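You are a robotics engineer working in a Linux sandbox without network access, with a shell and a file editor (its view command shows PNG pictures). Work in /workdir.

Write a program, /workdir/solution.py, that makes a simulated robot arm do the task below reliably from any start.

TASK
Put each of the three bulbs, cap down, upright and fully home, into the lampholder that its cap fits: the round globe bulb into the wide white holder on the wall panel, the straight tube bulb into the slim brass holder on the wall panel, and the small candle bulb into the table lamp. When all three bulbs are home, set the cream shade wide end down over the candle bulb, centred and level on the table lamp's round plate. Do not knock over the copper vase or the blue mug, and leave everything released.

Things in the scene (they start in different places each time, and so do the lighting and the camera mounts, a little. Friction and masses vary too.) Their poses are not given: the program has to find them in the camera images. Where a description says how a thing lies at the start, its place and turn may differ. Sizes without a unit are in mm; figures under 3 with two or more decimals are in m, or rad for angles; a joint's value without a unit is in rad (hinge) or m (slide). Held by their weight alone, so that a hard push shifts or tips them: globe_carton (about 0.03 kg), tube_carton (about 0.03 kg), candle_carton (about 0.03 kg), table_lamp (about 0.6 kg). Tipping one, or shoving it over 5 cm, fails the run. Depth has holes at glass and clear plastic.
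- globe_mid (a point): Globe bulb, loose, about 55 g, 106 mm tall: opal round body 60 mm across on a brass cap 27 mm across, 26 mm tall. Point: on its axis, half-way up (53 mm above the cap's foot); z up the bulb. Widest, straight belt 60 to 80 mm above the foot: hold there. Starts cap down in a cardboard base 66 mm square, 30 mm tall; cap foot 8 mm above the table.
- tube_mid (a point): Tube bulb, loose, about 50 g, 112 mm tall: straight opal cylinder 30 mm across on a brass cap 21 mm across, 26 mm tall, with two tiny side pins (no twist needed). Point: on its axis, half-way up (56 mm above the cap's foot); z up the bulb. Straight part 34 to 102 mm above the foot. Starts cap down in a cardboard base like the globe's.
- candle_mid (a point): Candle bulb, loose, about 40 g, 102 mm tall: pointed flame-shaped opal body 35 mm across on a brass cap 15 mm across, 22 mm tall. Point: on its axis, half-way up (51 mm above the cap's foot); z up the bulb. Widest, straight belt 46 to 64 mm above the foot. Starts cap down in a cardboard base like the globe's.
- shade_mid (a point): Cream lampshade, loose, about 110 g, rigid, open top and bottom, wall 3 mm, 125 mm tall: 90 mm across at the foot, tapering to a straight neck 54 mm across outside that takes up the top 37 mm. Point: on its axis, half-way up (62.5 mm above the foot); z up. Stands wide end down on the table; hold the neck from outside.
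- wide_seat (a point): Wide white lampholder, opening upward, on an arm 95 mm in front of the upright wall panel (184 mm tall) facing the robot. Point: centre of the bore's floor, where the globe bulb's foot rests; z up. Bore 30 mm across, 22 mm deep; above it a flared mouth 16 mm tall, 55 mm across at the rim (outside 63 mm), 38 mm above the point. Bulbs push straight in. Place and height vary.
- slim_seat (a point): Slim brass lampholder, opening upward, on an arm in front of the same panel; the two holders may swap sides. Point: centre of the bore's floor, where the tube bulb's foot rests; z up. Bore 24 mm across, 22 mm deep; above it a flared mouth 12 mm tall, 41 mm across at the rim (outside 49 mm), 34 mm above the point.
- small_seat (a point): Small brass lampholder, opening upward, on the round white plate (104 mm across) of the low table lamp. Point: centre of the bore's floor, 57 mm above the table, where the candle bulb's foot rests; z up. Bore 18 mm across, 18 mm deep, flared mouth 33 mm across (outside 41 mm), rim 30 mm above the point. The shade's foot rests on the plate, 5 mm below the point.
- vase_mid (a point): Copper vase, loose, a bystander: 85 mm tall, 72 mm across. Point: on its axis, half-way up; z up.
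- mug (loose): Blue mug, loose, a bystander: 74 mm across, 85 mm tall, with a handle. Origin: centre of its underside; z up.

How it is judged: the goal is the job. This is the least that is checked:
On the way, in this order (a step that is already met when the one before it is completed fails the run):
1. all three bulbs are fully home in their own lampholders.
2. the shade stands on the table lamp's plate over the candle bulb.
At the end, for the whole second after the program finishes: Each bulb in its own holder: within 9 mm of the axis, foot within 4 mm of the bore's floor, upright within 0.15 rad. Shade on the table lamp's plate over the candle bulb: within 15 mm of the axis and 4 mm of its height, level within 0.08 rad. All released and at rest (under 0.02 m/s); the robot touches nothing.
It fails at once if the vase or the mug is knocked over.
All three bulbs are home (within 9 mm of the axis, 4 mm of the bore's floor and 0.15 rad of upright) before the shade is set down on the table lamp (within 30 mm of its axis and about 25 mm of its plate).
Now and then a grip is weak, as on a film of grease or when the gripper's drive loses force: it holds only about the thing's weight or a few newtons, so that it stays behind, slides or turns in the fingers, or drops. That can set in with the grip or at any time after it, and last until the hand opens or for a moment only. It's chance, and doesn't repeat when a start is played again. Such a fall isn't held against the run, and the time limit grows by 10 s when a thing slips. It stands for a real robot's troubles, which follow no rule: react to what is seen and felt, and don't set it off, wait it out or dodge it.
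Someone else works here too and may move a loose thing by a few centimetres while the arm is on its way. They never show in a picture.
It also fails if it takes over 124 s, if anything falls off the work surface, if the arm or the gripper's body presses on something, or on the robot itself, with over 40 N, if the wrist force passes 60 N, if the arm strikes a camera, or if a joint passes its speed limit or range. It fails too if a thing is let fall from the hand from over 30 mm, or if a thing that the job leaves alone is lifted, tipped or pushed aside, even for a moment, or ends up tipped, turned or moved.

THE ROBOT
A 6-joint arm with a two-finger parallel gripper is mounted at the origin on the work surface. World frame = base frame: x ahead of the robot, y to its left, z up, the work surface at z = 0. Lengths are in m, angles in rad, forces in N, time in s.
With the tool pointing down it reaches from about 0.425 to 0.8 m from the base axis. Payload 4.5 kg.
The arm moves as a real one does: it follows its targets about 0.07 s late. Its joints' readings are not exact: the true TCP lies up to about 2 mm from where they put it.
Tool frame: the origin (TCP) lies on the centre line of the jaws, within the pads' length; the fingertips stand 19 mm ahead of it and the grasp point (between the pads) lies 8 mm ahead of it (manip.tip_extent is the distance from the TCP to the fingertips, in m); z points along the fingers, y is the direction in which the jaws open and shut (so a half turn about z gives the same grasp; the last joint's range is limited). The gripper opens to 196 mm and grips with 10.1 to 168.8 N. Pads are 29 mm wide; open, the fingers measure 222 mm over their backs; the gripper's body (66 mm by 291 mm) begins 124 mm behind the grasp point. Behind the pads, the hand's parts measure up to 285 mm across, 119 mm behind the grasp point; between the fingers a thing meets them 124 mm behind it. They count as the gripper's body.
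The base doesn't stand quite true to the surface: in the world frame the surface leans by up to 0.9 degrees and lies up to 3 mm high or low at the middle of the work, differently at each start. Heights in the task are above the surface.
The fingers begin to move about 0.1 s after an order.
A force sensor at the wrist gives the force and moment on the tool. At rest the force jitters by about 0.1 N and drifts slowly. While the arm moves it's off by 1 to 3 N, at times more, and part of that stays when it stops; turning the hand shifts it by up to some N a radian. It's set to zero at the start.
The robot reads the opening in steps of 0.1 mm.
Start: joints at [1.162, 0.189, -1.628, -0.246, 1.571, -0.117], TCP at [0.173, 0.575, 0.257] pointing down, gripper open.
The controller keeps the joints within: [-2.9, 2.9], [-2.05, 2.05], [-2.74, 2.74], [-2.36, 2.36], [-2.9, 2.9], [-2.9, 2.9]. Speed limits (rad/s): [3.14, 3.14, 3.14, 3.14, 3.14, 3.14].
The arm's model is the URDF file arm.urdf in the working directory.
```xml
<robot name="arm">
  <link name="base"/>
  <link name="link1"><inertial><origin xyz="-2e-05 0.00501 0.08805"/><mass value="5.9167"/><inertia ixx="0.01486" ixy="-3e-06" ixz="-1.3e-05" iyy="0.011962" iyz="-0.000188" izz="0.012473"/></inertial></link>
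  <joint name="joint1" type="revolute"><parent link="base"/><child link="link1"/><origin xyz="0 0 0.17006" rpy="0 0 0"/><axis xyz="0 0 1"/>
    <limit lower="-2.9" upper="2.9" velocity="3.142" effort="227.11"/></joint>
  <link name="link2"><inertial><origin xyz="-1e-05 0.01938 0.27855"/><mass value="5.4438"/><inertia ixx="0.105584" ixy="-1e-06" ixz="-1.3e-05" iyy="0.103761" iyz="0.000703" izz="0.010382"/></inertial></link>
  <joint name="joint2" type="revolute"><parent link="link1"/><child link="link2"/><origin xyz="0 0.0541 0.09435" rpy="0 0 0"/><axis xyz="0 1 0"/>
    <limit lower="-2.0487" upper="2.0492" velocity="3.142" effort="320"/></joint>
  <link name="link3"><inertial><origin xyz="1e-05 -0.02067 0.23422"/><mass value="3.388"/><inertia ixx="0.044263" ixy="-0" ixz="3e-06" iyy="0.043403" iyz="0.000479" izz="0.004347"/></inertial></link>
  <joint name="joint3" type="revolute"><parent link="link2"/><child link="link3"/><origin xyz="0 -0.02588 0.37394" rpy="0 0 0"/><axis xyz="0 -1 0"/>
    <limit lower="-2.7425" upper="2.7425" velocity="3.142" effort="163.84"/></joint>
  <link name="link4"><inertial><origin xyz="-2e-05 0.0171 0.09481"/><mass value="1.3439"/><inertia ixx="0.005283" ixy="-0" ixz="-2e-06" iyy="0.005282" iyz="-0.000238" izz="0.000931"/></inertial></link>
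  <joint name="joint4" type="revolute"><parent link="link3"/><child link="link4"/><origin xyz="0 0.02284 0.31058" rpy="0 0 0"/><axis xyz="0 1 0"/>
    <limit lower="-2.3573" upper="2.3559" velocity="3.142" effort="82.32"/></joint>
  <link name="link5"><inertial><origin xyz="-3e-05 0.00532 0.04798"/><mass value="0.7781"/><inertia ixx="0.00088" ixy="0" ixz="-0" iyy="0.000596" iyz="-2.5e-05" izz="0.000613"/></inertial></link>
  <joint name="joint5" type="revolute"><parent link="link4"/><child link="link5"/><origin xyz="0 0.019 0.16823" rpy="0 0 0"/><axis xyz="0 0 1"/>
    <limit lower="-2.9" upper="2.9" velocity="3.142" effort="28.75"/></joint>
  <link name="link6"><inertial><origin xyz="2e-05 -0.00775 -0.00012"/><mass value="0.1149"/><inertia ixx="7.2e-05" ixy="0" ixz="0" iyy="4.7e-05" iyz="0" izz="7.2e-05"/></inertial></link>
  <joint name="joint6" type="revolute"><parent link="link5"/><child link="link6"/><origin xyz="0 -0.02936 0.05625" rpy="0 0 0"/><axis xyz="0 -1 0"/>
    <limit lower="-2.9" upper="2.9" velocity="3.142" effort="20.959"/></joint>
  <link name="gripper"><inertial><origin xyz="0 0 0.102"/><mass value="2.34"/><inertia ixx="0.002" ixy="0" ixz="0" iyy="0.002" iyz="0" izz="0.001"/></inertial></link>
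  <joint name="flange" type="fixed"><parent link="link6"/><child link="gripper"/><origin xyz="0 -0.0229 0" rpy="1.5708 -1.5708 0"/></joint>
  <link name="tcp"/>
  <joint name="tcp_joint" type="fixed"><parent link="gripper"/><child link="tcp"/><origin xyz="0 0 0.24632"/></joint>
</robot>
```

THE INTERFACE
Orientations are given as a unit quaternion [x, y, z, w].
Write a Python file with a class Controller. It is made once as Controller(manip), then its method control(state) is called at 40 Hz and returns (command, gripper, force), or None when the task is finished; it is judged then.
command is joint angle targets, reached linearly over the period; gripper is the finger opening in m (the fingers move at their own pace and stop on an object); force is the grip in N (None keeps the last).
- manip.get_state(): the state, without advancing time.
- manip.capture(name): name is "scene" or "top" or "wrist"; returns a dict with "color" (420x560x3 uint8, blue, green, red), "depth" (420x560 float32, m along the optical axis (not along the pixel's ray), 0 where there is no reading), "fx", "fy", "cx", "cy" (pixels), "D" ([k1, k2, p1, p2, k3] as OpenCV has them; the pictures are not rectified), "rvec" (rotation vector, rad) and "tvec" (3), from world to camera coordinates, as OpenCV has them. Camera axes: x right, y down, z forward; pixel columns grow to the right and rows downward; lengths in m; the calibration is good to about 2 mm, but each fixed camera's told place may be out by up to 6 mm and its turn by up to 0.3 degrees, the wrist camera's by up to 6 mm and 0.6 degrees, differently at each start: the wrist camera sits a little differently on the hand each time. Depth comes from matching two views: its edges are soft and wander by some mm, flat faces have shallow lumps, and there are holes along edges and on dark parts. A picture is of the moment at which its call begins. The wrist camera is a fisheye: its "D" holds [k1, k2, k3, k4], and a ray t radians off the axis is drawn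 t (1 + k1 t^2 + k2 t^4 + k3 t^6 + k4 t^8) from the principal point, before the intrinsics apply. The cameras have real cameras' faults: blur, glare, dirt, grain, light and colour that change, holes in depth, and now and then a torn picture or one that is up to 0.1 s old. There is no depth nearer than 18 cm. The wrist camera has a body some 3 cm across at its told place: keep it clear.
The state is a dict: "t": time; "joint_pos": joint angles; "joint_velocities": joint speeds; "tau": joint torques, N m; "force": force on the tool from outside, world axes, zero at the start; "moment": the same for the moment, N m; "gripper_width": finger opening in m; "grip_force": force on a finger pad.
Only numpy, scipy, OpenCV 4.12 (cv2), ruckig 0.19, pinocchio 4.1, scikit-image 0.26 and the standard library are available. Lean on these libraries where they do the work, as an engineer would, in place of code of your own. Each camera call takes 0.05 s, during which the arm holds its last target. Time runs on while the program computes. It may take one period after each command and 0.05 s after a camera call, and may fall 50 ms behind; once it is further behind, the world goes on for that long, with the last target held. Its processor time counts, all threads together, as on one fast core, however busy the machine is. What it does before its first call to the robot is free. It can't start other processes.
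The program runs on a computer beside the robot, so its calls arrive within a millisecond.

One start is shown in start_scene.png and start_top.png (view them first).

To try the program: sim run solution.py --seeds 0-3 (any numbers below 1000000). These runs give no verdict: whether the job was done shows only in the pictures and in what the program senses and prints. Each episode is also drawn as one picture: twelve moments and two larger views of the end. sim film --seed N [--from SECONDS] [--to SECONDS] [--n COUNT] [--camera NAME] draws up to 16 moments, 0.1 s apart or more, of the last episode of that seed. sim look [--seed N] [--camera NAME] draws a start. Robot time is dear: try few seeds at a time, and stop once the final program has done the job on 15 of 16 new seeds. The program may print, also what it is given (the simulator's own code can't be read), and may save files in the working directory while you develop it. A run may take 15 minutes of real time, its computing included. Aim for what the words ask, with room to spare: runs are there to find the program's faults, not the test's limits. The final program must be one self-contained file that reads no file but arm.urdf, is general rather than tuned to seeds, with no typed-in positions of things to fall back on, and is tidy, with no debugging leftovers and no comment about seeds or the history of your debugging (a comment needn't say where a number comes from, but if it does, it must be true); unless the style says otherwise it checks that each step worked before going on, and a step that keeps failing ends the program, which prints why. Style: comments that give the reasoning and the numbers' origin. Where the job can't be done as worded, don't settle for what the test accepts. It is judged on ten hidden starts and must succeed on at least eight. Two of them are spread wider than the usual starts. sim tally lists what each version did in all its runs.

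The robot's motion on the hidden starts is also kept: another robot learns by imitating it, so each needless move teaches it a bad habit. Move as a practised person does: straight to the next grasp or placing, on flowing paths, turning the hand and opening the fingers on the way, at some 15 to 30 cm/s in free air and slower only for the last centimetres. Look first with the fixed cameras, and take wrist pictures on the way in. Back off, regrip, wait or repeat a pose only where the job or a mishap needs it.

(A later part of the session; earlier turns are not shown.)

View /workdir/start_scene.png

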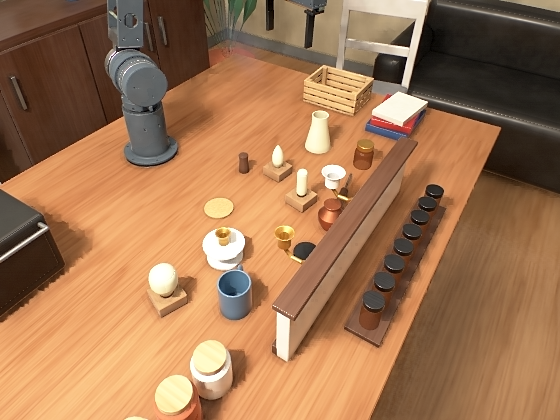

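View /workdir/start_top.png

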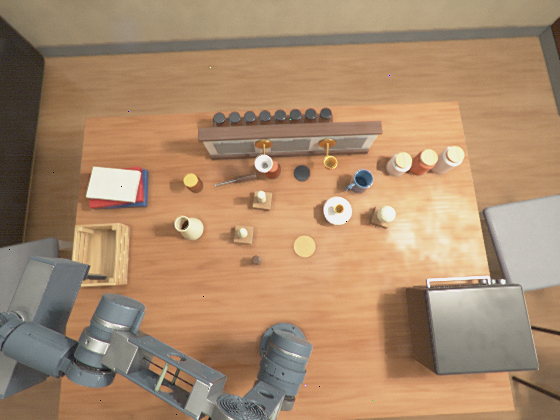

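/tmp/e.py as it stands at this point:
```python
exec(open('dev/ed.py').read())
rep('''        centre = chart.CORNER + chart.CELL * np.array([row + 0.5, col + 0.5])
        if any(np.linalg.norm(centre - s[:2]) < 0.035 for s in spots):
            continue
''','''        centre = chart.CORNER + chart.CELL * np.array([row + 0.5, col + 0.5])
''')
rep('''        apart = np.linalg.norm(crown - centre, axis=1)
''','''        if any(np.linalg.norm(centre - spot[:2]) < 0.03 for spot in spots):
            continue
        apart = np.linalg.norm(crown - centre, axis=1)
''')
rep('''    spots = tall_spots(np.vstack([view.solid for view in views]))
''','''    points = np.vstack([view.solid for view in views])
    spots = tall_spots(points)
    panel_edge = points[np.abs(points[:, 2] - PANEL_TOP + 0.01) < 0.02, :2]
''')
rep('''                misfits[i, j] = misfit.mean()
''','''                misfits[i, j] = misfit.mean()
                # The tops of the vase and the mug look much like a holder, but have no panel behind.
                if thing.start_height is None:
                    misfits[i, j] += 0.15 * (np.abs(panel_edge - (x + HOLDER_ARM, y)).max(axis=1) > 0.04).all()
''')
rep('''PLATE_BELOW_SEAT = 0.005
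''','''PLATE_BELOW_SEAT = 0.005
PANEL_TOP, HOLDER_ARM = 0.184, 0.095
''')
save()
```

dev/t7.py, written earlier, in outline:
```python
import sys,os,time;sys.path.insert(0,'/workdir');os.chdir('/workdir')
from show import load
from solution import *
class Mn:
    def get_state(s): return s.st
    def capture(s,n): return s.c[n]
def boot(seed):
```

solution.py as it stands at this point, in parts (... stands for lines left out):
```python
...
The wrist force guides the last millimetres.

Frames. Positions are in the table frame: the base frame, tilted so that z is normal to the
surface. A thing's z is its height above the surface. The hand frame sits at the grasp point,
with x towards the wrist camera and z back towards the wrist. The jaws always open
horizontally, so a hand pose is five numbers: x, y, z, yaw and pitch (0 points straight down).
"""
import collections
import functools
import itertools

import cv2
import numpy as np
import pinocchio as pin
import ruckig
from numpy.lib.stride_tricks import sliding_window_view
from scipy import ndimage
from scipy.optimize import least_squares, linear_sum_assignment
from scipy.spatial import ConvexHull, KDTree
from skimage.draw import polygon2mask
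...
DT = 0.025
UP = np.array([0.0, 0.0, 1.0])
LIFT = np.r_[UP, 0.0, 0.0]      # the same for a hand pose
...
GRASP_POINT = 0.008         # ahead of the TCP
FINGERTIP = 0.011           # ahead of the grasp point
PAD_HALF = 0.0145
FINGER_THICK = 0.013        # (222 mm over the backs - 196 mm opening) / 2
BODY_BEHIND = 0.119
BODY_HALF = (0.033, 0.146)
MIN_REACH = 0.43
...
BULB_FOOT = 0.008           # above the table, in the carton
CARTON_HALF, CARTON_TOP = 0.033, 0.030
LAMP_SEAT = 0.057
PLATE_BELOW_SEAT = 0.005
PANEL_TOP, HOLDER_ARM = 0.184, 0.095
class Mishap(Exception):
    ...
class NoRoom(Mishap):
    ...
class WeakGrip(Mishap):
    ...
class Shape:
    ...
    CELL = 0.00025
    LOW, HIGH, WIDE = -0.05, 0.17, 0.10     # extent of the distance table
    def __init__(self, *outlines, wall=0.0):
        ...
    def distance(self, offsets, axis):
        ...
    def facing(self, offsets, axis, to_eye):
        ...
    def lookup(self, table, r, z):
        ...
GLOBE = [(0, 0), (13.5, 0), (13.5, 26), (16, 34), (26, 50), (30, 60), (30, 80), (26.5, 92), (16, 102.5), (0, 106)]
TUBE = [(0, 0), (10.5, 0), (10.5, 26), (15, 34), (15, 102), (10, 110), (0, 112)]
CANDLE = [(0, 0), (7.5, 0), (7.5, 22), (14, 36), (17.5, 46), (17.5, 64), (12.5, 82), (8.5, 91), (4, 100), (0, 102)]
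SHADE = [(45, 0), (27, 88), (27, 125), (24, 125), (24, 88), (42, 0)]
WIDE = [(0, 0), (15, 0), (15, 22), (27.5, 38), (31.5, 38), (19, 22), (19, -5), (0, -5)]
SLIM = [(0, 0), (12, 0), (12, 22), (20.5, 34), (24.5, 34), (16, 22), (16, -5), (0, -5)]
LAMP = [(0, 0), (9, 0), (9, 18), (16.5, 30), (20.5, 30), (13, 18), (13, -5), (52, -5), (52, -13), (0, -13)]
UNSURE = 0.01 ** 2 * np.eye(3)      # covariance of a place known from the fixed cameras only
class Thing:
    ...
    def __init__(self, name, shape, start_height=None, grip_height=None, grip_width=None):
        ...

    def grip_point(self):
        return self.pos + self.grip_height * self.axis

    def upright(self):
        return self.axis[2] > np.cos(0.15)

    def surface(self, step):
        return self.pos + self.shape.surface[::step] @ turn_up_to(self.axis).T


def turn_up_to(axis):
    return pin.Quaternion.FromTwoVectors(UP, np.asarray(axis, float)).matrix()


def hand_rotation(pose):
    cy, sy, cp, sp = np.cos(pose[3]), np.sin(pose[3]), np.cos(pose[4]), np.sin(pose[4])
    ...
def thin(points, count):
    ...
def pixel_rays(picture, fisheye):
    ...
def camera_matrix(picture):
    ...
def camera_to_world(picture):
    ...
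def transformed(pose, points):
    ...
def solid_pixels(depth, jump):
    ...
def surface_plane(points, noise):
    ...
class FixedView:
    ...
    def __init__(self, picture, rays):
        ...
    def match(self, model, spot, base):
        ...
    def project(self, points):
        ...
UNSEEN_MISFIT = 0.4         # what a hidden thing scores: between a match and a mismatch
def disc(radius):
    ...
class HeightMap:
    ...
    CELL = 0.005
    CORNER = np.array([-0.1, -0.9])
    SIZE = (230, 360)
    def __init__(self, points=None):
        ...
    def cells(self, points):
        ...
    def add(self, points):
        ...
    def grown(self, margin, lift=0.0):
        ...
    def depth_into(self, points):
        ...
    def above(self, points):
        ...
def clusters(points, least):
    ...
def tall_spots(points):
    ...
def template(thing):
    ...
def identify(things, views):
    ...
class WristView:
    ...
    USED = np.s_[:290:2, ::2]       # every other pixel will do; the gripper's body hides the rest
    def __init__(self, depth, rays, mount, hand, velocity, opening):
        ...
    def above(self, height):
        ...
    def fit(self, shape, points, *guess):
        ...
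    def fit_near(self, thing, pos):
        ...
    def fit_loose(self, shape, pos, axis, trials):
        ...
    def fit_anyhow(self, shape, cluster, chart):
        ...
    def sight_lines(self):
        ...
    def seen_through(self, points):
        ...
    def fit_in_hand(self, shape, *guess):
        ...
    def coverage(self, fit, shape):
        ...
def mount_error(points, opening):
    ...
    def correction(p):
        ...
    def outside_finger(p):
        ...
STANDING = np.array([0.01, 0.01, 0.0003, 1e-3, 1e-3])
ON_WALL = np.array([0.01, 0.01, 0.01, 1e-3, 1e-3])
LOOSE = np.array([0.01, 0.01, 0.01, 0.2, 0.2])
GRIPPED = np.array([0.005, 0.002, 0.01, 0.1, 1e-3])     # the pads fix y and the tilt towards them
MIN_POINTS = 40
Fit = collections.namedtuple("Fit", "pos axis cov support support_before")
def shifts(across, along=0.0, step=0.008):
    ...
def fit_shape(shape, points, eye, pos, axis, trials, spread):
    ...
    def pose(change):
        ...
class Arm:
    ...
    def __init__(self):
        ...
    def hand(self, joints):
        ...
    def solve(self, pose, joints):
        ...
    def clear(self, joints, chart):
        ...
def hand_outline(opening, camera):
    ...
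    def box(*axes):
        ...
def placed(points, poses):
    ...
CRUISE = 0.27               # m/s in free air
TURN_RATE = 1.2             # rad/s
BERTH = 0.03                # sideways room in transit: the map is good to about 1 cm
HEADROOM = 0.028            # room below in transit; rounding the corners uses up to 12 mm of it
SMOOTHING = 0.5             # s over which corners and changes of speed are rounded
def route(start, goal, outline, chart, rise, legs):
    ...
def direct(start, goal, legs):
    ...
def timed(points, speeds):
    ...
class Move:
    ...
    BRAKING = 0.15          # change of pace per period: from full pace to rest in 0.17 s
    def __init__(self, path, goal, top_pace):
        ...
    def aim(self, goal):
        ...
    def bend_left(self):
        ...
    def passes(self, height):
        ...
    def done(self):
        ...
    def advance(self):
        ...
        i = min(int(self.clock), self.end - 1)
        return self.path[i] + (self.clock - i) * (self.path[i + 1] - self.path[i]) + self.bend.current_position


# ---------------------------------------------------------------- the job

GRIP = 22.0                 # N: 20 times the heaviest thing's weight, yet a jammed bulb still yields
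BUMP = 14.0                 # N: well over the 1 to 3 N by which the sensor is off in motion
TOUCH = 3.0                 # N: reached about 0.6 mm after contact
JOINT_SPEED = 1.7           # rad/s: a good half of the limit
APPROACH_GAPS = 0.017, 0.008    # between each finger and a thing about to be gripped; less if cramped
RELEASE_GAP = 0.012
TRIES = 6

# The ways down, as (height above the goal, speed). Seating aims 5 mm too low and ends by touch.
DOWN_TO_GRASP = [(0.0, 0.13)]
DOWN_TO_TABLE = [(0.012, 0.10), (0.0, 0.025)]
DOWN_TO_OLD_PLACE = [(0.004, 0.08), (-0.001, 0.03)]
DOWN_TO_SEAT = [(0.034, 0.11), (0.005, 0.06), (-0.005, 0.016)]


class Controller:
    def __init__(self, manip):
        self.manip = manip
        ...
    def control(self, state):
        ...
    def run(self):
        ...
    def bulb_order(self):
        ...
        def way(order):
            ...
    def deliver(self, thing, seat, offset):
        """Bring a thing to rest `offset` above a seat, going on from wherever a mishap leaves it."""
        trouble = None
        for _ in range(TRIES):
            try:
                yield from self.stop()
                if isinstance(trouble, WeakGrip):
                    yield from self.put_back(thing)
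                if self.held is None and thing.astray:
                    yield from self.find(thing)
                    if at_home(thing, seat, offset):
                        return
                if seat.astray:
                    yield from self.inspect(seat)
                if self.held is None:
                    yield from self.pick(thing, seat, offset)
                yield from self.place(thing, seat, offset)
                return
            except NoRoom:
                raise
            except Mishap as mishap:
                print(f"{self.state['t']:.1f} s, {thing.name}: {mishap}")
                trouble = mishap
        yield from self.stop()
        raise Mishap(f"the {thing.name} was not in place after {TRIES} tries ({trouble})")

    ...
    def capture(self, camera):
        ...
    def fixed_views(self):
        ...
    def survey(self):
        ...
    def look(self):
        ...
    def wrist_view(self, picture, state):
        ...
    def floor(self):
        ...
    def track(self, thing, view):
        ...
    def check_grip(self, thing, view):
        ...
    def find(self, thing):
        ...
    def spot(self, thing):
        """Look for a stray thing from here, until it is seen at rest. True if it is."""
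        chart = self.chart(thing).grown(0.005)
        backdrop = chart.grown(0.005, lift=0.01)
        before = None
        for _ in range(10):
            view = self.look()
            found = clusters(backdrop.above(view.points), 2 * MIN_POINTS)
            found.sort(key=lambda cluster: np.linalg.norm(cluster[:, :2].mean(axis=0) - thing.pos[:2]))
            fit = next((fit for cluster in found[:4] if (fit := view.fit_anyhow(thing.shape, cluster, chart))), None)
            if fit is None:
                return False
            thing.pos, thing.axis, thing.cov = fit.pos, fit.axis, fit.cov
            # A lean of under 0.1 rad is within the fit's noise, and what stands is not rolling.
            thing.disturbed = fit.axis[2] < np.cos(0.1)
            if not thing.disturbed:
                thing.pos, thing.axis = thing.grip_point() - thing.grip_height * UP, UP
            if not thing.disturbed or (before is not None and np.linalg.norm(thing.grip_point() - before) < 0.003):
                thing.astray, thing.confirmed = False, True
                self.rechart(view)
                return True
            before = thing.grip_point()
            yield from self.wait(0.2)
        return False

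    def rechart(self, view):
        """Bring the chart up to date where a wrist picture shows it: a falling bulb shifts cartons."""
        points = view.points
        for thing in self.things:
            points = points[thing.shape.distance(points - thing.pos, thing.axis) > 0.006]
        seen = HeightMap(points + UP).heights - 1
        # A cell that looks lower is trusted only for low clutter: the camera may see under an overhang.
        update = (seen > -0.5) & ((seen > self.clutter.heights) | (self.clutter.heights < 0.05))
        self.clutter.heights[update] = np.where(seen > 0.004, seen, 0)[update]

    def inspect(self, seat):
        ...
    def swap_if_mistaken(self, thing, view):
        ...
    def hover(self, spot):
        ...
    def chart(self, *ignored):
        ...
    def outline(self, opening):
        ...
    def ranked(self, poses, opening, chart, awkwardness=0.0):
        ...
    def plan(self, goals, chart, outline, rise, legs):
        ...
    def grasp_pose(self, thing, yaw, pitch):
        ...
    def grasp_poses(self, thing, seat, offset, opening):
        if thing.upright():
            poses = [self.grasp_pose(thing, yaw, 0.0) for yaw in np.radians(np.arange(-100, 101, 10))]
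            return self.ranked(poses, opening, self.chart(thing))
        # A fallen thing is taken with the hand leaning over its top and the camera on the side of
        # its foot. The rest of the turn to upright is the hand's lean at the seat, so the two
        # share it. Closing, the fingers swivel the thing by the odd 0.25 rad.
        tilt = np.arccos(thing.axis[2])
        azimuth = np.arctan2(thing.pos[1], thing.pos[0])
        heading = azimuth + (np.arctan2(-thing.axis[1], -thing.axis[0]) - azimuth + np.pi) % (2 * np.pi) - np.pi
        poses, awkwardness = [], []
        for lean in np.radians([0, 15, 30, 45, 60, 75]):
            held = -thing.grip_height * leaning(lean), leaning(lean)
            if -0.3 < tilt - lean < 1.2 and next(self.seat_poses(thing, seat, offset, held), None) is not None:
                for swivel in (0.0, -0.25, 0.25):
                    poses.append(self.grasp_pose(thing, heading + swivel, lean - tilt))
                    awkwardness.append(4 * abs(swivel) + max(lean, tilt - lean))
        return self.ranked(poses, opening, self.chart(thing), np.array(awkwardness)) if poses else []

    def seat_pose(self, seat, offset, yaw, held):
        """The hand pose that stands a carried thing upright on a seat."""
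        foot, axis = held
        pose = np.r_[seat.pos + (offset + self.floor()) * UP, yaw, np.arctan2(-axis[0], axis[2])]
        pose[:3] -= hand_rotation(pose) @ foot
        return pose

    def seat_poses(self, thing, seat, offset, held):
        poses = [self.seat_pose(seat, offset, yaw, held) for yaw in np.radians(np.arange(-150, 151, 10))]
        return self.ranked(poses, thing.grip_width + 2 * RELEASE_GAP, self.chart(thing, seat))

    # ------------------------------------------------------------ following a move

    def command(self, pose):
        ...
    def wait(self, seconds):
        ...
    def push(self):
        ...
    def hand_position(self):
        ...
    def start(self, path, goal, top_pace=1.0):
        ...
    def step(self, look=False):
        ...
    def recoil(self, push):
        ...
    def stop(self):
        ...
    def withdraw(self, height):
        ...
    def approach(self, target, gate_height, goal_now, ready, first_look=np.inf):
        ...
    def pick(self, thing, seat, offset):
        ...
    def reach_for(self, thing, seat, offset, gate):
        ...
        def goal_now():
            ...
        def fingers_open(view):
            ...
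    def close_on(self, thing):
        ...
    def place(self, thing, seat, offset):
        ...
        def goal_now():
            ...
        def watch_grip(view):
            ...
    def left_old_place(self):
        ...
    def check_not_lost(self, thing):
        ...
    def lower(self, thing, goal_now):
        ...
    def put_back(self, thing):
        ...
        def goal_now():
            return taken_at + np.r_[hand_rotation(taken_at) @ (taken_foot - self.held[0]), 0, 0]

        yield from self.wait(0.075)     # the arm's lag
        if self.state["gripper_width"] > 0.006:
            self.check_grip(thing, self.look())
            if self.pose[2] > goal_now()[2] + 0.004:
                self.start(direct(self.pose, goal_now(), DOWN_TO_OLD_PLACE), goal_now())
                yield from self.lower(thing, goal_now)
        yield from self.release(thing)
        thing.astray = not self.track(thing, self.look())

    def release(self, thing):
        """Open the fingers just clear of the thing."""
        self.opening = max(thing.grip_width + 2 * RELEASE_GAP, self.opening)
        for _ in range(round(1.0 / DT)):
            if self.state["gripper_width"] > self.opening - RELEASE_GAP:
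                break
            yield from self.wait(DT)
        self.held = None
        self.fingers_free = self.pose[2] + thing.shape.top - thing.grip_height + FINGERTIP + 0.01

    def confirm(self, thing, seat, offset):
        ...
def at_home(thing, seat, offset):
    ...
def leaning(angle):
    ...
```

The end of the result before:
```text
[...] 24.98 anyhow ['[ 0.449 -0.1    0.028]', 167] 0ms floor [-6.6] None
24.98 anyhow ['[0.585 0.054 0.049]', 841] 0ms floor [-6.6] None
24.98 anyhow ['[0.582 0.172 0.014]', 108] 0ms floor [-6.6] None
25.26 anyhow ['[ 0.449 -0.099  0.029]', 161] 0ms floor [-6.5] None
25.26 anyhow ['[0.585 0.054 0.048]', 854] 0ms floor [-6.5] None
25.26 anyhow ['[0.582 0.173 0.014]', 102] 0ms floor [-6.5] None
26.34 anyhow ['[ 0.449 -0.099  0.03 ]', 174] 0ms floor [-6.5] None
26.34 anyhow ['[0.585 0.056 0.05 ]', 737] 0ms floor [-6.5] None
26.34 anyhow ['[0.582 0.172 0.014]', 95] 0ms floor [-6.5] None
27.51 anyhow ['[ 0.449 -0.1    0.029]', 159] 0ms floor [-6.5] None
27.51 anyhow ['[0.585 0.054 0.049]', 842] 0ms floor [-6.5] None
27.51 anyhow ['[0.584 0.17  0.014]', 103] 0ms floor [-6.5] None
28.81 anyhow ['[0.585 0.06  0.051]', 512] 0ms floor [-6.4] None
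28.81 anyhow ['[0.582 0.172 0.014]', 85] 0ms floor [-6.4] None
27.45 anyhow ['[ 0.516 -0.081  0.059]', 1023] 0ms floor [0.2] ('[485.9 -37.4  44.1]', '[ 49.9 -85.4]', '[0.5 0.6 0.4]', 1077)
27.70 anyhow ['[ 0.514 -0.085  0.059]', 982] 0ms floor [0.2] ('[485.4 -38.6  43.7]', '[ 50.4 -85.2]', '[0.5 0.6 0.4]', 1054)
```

```bash
cd /workdir && cp solution.py dev/v2_solution.py && cat > /tmp/e.py <<'E'
exec(open('dev/ed.py').read())
rep('import collections\n','import collections\nimport copy\n')
rep('''BUMP = 14.0                 # N: well over the 1 to 3 N by which the sensor is off in motion
''','''BUMP = 17.0                 # N: the hand's own inertia (2.3 kg) shows as up to 13 N in free air
''')
rep('''        chart = self.chart(thing).grown(0.005)
        backdrop = chart.grown(0.005, lift=0.01)
        before = None
        for _ in range(10):
            view = self.look()
            found = clusters(backdrop.above(view.points), 2 * MIN_POINTS)
''','''        chart = self.chart(thing, self.wide, self.slim).grown(0.005)     # it may lie under a holder
        backdrop = chart.grown(0.005, lift=0.01)
        before = None
        for _ in range(10):
            view = self.look()
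            found = clusters(apart_from([self.wide, self.slim], backdrop.above(view.points), 0.015), 2 * MIN_POINTS)
''')
rep('''        points = view.points
        for thing in self.things:
            points = points[thing.shape.distance(points - thing.pos, thing.axis) > 0.006]
        seen = HeightMap(points + UP).heights - 1
''','''        seen = HeightMap(apart_from(self.things, view.points, 0.006) + UP).heights - 1
''')
rep('''def turn_up_to(axis):''','''def apart_from(things, points, margin):
    for thing in things:
        points = points[thing.shape.distance(points - thing.pos, thing.axis) > margin]
    return points


def turn_up_to(axis):''')
rep('''    def surface(self, step):''','''    def heading(self):
        """The yaw from a fallen thing's top to its foot, within half a turn of straight outward."""
        azimuth = np.arctan2(self.pos[1], self.pos[0])
        return azimuth + (np.arctan2(-self.axis[1], -self.axis[0]) - azimuth + np.pi) % (2 * np.pi) - np.pi

    def surface(self, step):''')
between('''        # A fallen thing is taken with the hand leaning over its top''','''    def seat_pose(self''','''        # Where a leaning hand has no room, one from above can at least move it into the open.
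        options = np.array(list(itertools.product((0.0, -np.pi, np.pi), SWIVELS, (0.0, -0.3, 0.3))))
        poses = [self.grasp_pose(thing, thing.heading() + turn + swivel, pitch) for turn, swivel, pitch in options]
        return itertools.chain(self.leaning_grasps(thing, self.seat_leans(thing, seat, offset), opening),
                               self.ranked(poses, opening, self.chart(thing), np.abs(options) @ (0, 4, 2)))

    def leaning_grasps(self, thing, seat_leans, opening):
        """Grasps of a fallen thing with the hand leaning over its top, the camera on its foot's side.

        The rest of the turn to upright is the hand's lean at the seat, so the two share it.
        """
        tilt = np.arccos(thing.axis[2])
        options = [(lean, swivel) for lean in seat_leans if -0.3 < tilt - lean < 1.2 for swivel in SWIVELS]
        if options:
            poses = [self.grasp_pose(thing, thing.heading() + swivel, lean - tilt) for lean, swivel in options]
            awkwardness = [4 * abs(swivel) + max(lean, tilt - lean) for lean, swivel in options]
            yield from self.ranked(poses, opening, self.chart(thing), np.array(awkwardness))

    def seat_leans(self, thing, seat, offset):
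        """The pitches of the hand for which there is room at a seat."""
        return [lean for lean in np.radians([0, 15, 30, 45, 60, 75])
                if self.can_seat(thing, seat, offset, (-thing.grip_height * leaning(lean), leaning(lean)))]

    def can_seat(self, thing, seat, offset, held):
        """Whether a grip will do. Pitched by over 80 degrees, the camera would be below the seat's rim."""
        return (-0.4 < self.seat_pose(seat, offset, 0.0, held)[4] < np.radians(80)
                and next(self.seat_poses(thing, seat, offset, held), None) is not None)

''')
rep('''RELEASE_GAP = 0.012
''','''RELEASE_GAP = 0.012
SWIVELS = 0.0, -0.25, 0.25  # rad: by this much the closing fingers will swing a lying thing into line
''')
rep('''                yield from self.place(thing, seat, offset)
''','''                if not thing.upright() and not self.can_seat(thing, seat, offset, self.held):
                    yield from self.lay_in_the_open(thing, seat, offset)
                    raise Mishap("it had to be laid down for a better grasp")
                yield from self.place(thing, seat, offset)
''')
rep('''    def release(self, thing):''','''    def lay_in_the_open(self, thing, seat, offset):
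        """Lay a fallen thing down again, where and turned so that a leaning hand can take it."""
        outline, chart, pitch = self.outline(thing.grip_width), self.chart(), self.pose[4]
        height = self.floor() - (outline @ hand_rotation(self.pose).T)[:, 2].min()
        grid = itertools.product(np.arange(0.48, 0.7, 0.04), np.arange(-1, 1.01, 0.08), np.arange(-4, 5) * 0.65)
        poses = np.array([(reach * np.cos(azimuth), reach * np.sin(azimuth), height, azimuth + turn, pitch)
                          for reach, azimuth, turn in grid])
        foot, axis = self.held
        middles = placed((foot + thing.shape.top / 2 * axis)[None], poses)[:, 0]
        poses = poses[chart.grown(thing.shape.top / 2 + 0.02).heights[chart.cells(middles)] < 0.012]
        leans = self.seat_leans(thing, seat, offset)

        def suits(pose):
            laid = copy.copy(thing)
            laid.pos, laid.axis = pose[:3] + hand_rotation(pose) @ foot - self.floor() * UP, hand_rotation(pose) @ axis
            # The swivel is left as a reserve for how it really comes to lie.
            return any(abs(grasp[3] - laid.heading()) < 0.1
                       for grasp in self.leaning_grasps(laid, leans, thing.grip_width + 2 * APPROACH_GAPS[0]))

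        nearest = poses[np.argsort(np.linalg.norm((poses - self.pose) * (1, 1, 0, 0.05, 0), axis=1))]
        move = self.plan(filter(suits, nearest[:200]), chart.grown(BERTH, self.floor()), outline, 0.03,
                         [(0.04, CRUISE)] + DOWN_TO_REST)
        while move.clock < move.passes(0.025):
            yield from self.step()
            self.check_not_lost(thing)
        yield from self.lower(thing, lambda: move.goal)
        yield from self.release(thing)
        thing.astray = True

    def release(self, thing):''')
rep('DOWN_TO_OLD_PLACE = ','DOWN_TO_REST = ')
rep('goal_now(), DOWN_TO_OLD_PLACE)','goal_now(), DOWN_TO_REST)')
save()
E
cat dev/ed.py; python3 /tmp/e.py; grep -n "def seat_pose" solution.py
cat > dev/t12.py <<'E'
from t7 import *
# offline: random lying poses; how many can be grasped directly, by re-laying, or not at all
rng=np.random.default_rng(0)
c,view,L=boot('d11');c.control=None
th=c.globe;ch=c.chart(th,c.wide,c.slim).grown(.005)
for t in (14.95,16.18,17.48):
    v=view(t)
    for cl in clusters(apart_from([c.wide,c.slim],ch.grown(.005,lift=.01).above(v.points),.015),80):
        f=v.fit_anyhow(th.shape,cl,ch);print(t,cl.mean(0)*1000,len(cl),f and (f.pos*1000,f.axis,f.support))
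from collections import Counter
for seed in sys.argv[1:]:
  c,view,L=boot(seed)
  for th,seat,off,z0,az in ((c.globe,c.wide,0,.0135,.27),(c.tube,c.slim,0,.0135,.02),(c.candle,c.lamp,0,.0075,.2),(c.shade,c.lamp,-.005,.0445,-.14)):
    res=Counter();p0=th.pos.copy();T=[]
    while sum(res.values())<14:
        s=rng.uniform(.1,.9);xy=p0[:2]*(1-s)+s*seat.pos[:2]+rng.normal(0,.05,2);h=rng.uniform(-np.pi,np.pi)
        th.axis=np.array([np.cos(h)*np.sqrt(1-az*az),np.sin(h)*np.sqrt(1-az*az),az]);th.pos=np.r_[xy-.05*th.axis[:2],z0];c.held=None
        if c.chart(th).depth_into(th.surface(20)+.006*UP)>0: continue
        c.pose=np.r_[xy,.25,0,0];c.joints=c.arm.solve(np.r_[.55,0,.25,0,0],np.r_[0,c.home[1:5],0])
        for gap in APPROACH_GAPS:
            g=list(itertools.islice(c.grasp_poses(th,seat,off,th.grip_width+2*gap),1))
            if g:break
        if not g: res['none']+=1;continue
        c.pose=g[0];R=hand_rotation(c.pose);a=R.T@th.axis*(1,0,1);a/=np.linalg.norm(a)
        a_=np.arctan2(*c.pose[1::-1]);c.joints=c.arm.solve(c.pose,np.r_[a_,c.home[1:5],a_-c.pose[3]])
        c.held=(R.T@(th.grip_point()+c.floor()*UP-c.pose[:3])*(1,0,1)-th.grip_height*a,a);c.carried=th;c.taken=c.pose,c.held[0]
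        if c.can_seat(th,seat,off,c.held): res['direct']+=1;continue
        t0=time.process_time()
        try: next(c.lay_in_the_open(th,seat,off));res['relay']+=1
        except NoRoom: res['nolay']+=1
        T.append(time.process_time()-t0)
    th.pos,th.axis=p0,UP;c.held=None
    print(seed,th.name,dict(res),np.array(T))
E
cd dev; OMP_NUM_THREADS=1 python3 t12.py 8 11 12 14
```

```text
s=open('/workdir/solution.py').read()
def rep(a,b):
    global s
    assert s.count(a)==1,(s.count(a),a)
    s=s.replace(a,b)
def between(a,b,new):
    global s
    assert s.count(a)==1,(s.count(a),a)
    i=s.index(a);j=s.index(b,i) if b else len(s);s=s[:i]+new+s[j:]
def save(): open('/workdir/solution.py','w').write(s)
1158:    def seat_pose(self, seat, offset, yaw, held):
1165:    def seat_poses(self, thing, seat, offset, held):
14.95 [598.41  63.42  52.26] 1075 (array([575.99,  15.46,  11.37]), array([0.34, 0.86, 0.39]), np.int64(1021))
14.95 [448.62 -98.76  28.63] 152 None
14.95 [581.64 173.31  13.6 ] 81 None
16.18 [591.8   65.51  55.52] 780 (array([575.97,  15.53,  11.08]), array([0.33, 0.86, 0.38]), np.int64(799))
17.48 [597.4   60.63  51.18] 1368 (array([576.51,  14.91,  10.59]), array([0.33, 0.86, 0.39]), np.int64(1301))
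17.48 [448.58 -99.28  28.4 ] 163 None
17.48 [583.14 170.36  13.9 ] 100 None
8 globe bulb {'none': 6, 'direct': 7, 'relay': 1} [0.13]
8 tube bulb {'relay': 1, 'none': 11, 'direct': 2} [0.11]
8 candle bulb {'direct': 6, 'relay': 2, 'none': 6} [0.09 0.08]
8 shade {'none': 4, 'relay': 7, 'direct': 3} [0.08 0.08 0.08 0.08 0.08 0.08 0.08]
11 globe bulb {'none': 9, 'relay': 1, 'direct': 4} [0.1]
11 tube bulb {'relay': 4, 'none': 10} [0.11 0.13 0.15 0.13]
11 candle bulb {'relay': 3, 'direct': 10, 'none': 1} [0.11 0.2  0.17]
11 shade {'direct': 5, 'relay': 7, 'none': 2} [0.23 0.19 0.22 0.24 0.21 0.2  0.21]
12 globe bulb {'none': 4, 'direct': 9, 'relay': 1} [0.21]
12 tube bulb {'direct': 4, 'none': 8, 'relay': 2} [0.12 0.16]
12 candle bulb {'direct': 8, 'none': 5, 'relay': 1} [0.1]
12 shade {'relay': 3, 'direct': 9, 'none': 2} [0.09 0.12 0.09]
14 globe bulb {'none': 7, 'direct': 6, 'relay': 1} [0.11]
14 tube bulb {'direct': 4, 'none': 8, 'relay': 2} [0.14 0.14]
14 candle bulb {'direct': 6, 'relay': 4, 'none': 4} [0.09 0.1  0.08 0.09]
14 shade {'none': 4, 'direct': 4, 'relay': 6} [0.1  0.1  0.11 0.1  0.08 0.1 ]
```

```bash
cd /workdir && sed -i 's/itertools.product((0.0, -np.pi, np.pi), SWIVELS, (0.0, -0.3, 0.3))/itertools.product((0.0, -np.pi, np.pi), SWIVELS + (-0.5, 0.5), (0.0, -0.3, 0.3, -0.6, 0.6))/' solution.py && cd dev && sed -i "s/if not g: res\['none'\]+=1;continue/if not g: res['none']+=1;N.append(np.r_[th.grip_point()[:2]*1000,np.degrees(th.heading())].round().tolist());continue/; s/res=Counter();/res=Counter();N=[];/; s/dict(res),np.array(T))/dict(res),N)/" t12.py && OMP_NUM_THREADS=1 python3 t12.py 8 11 12 14 | tail -16
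```

```text
8 globe bulb {'none': 5, 'direct': 7, 'relay': 2} [[451.0, 45.0, 1.0], [535.0, -200.0, -67.0], [540.0, 75.0, -109.0], [475.0, 113.0, -22.0], [529.0, -141.0, 109.0]]
8 tube bulb {'relay': 2, 'direct': 3, 'none': 9} [[470.0, -332.0, 144.0], [573.0, 71.0, 81.0], [427.0, -251.0, -31.0], [353.0, -208.0, -57.0], [416.0, -102.0, 5.0], [506.0, 120.0, 7.0], [530.0, -151.0, -24.0], [506.0, 110.0, -28.0], [475.0, -258.0, -138.0]]
8 candle bulb {'direct': 6, 'relay': 3, 'none': 5} [[402.0, 8.0, 32.0], [475.0, 47.0, 150.0], [435.0, 156.0, -74.0], [568.0, 116.0, -108.0], [396.0, -82.0, 131.0]]
8 shade {'relay': 8, 'direct': 3, 'none': 3} [[550.0, -79.0, -187.0], [495.0, 12.0, -111.0], [417.0, -85.0, 4.0]]
11 globe bulb {'none': 4, 'relay': 4, 'direct': 6} [[517.0, -13.0, 147.0], [477.0, -186.0, -171.0], [469.0, 18.0, -54.0], [525.0, -43.0, 145.0]]
11 tube bulb {'relay': 6, 'none': 7, 'direct': 1} [[579.0, -69.0, 98.0], [568.0, -62.0, 96.0], [504.0, -13.0, 11.0], [454.0, 57.0, -105.0], [592.0, -59.0, 115.0], [447.0, 82.0, -92.0], [451.0, 66.0, 67.0]]
11 candle bulb {'relay': 3, 'direct': 10, 'none': 1} [[569.0, -5.0, 44.0]]
11 shade {'direct': 4, 'relay': 9, 'none': 1} [[443.0, 93.0, 53.0]]
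12 globe bulb {'none': 2, 'direct': 10, 'relay': 2} [[540.0, -7.0, 31.0], [501.0, -80.0, 146.0]]
12 tube bulb {'direct': 3, 'none': 6, 'relay': 5} [[543.0, -51.0, 71.0], [557.0, 14.0, -116.0], [487.0, 90.0, -81.0], [542.0, -1.0, -64.0], [556.0, 164.0, -139.0], [578.0, 138.0, -81.0]]
12 candle bulb {'relay': 5, 'none': 4, 'direct': 5} [[385.0, 261.0, 1.0], [458.0, 192.0, 87.0], [461.0, 292.0, -134.0], [433.0, 282.0, 202.0]]
12 shade {'relay': 3, 'direct': 9, 'none': 2} [[551.0, 159.0, 193.0], [432.0, 253.0, 159.0]]
14 globe bulb {'none': 6, 'direct': 6, 'relay': 2} [[554.0, 188.0, -101.0], [694.0, -12.0, 124.0], [520.0, 66.0, 80.0], [542.0, 142.0, -127.0], [538.0, 156.0, -131.0], [591.0, 227.0, -134.0]]
14 tube bulb {'direct': 4, 'none': 8, 'relay': 2} [[436.0, 109.0, 170.0], [625.0, -85.0, 76.0], [367.0, 87.0, 37.0], [640.0, -97.0, 152.0], [593.0, -72.0, 166.0], [537.0, 147.0, 67.0], [535.0, 166.0, 74.0], [507.0, 108.0, 42.0]]
14 candle bulb {'direct': 6, 'relay': 4, 'none': 4} [[420.0, -240.0, -195.0], [461.0, -236.0, 34.0], [485.0, -248.0, -11.0], [469.0, -239.0, -197.0]]
14 shade {'relay': 8, 'direct': 4, 'none': 2} [[459.0, -76.0, 158.0], [370.0, 94.0, 71.0]]
```

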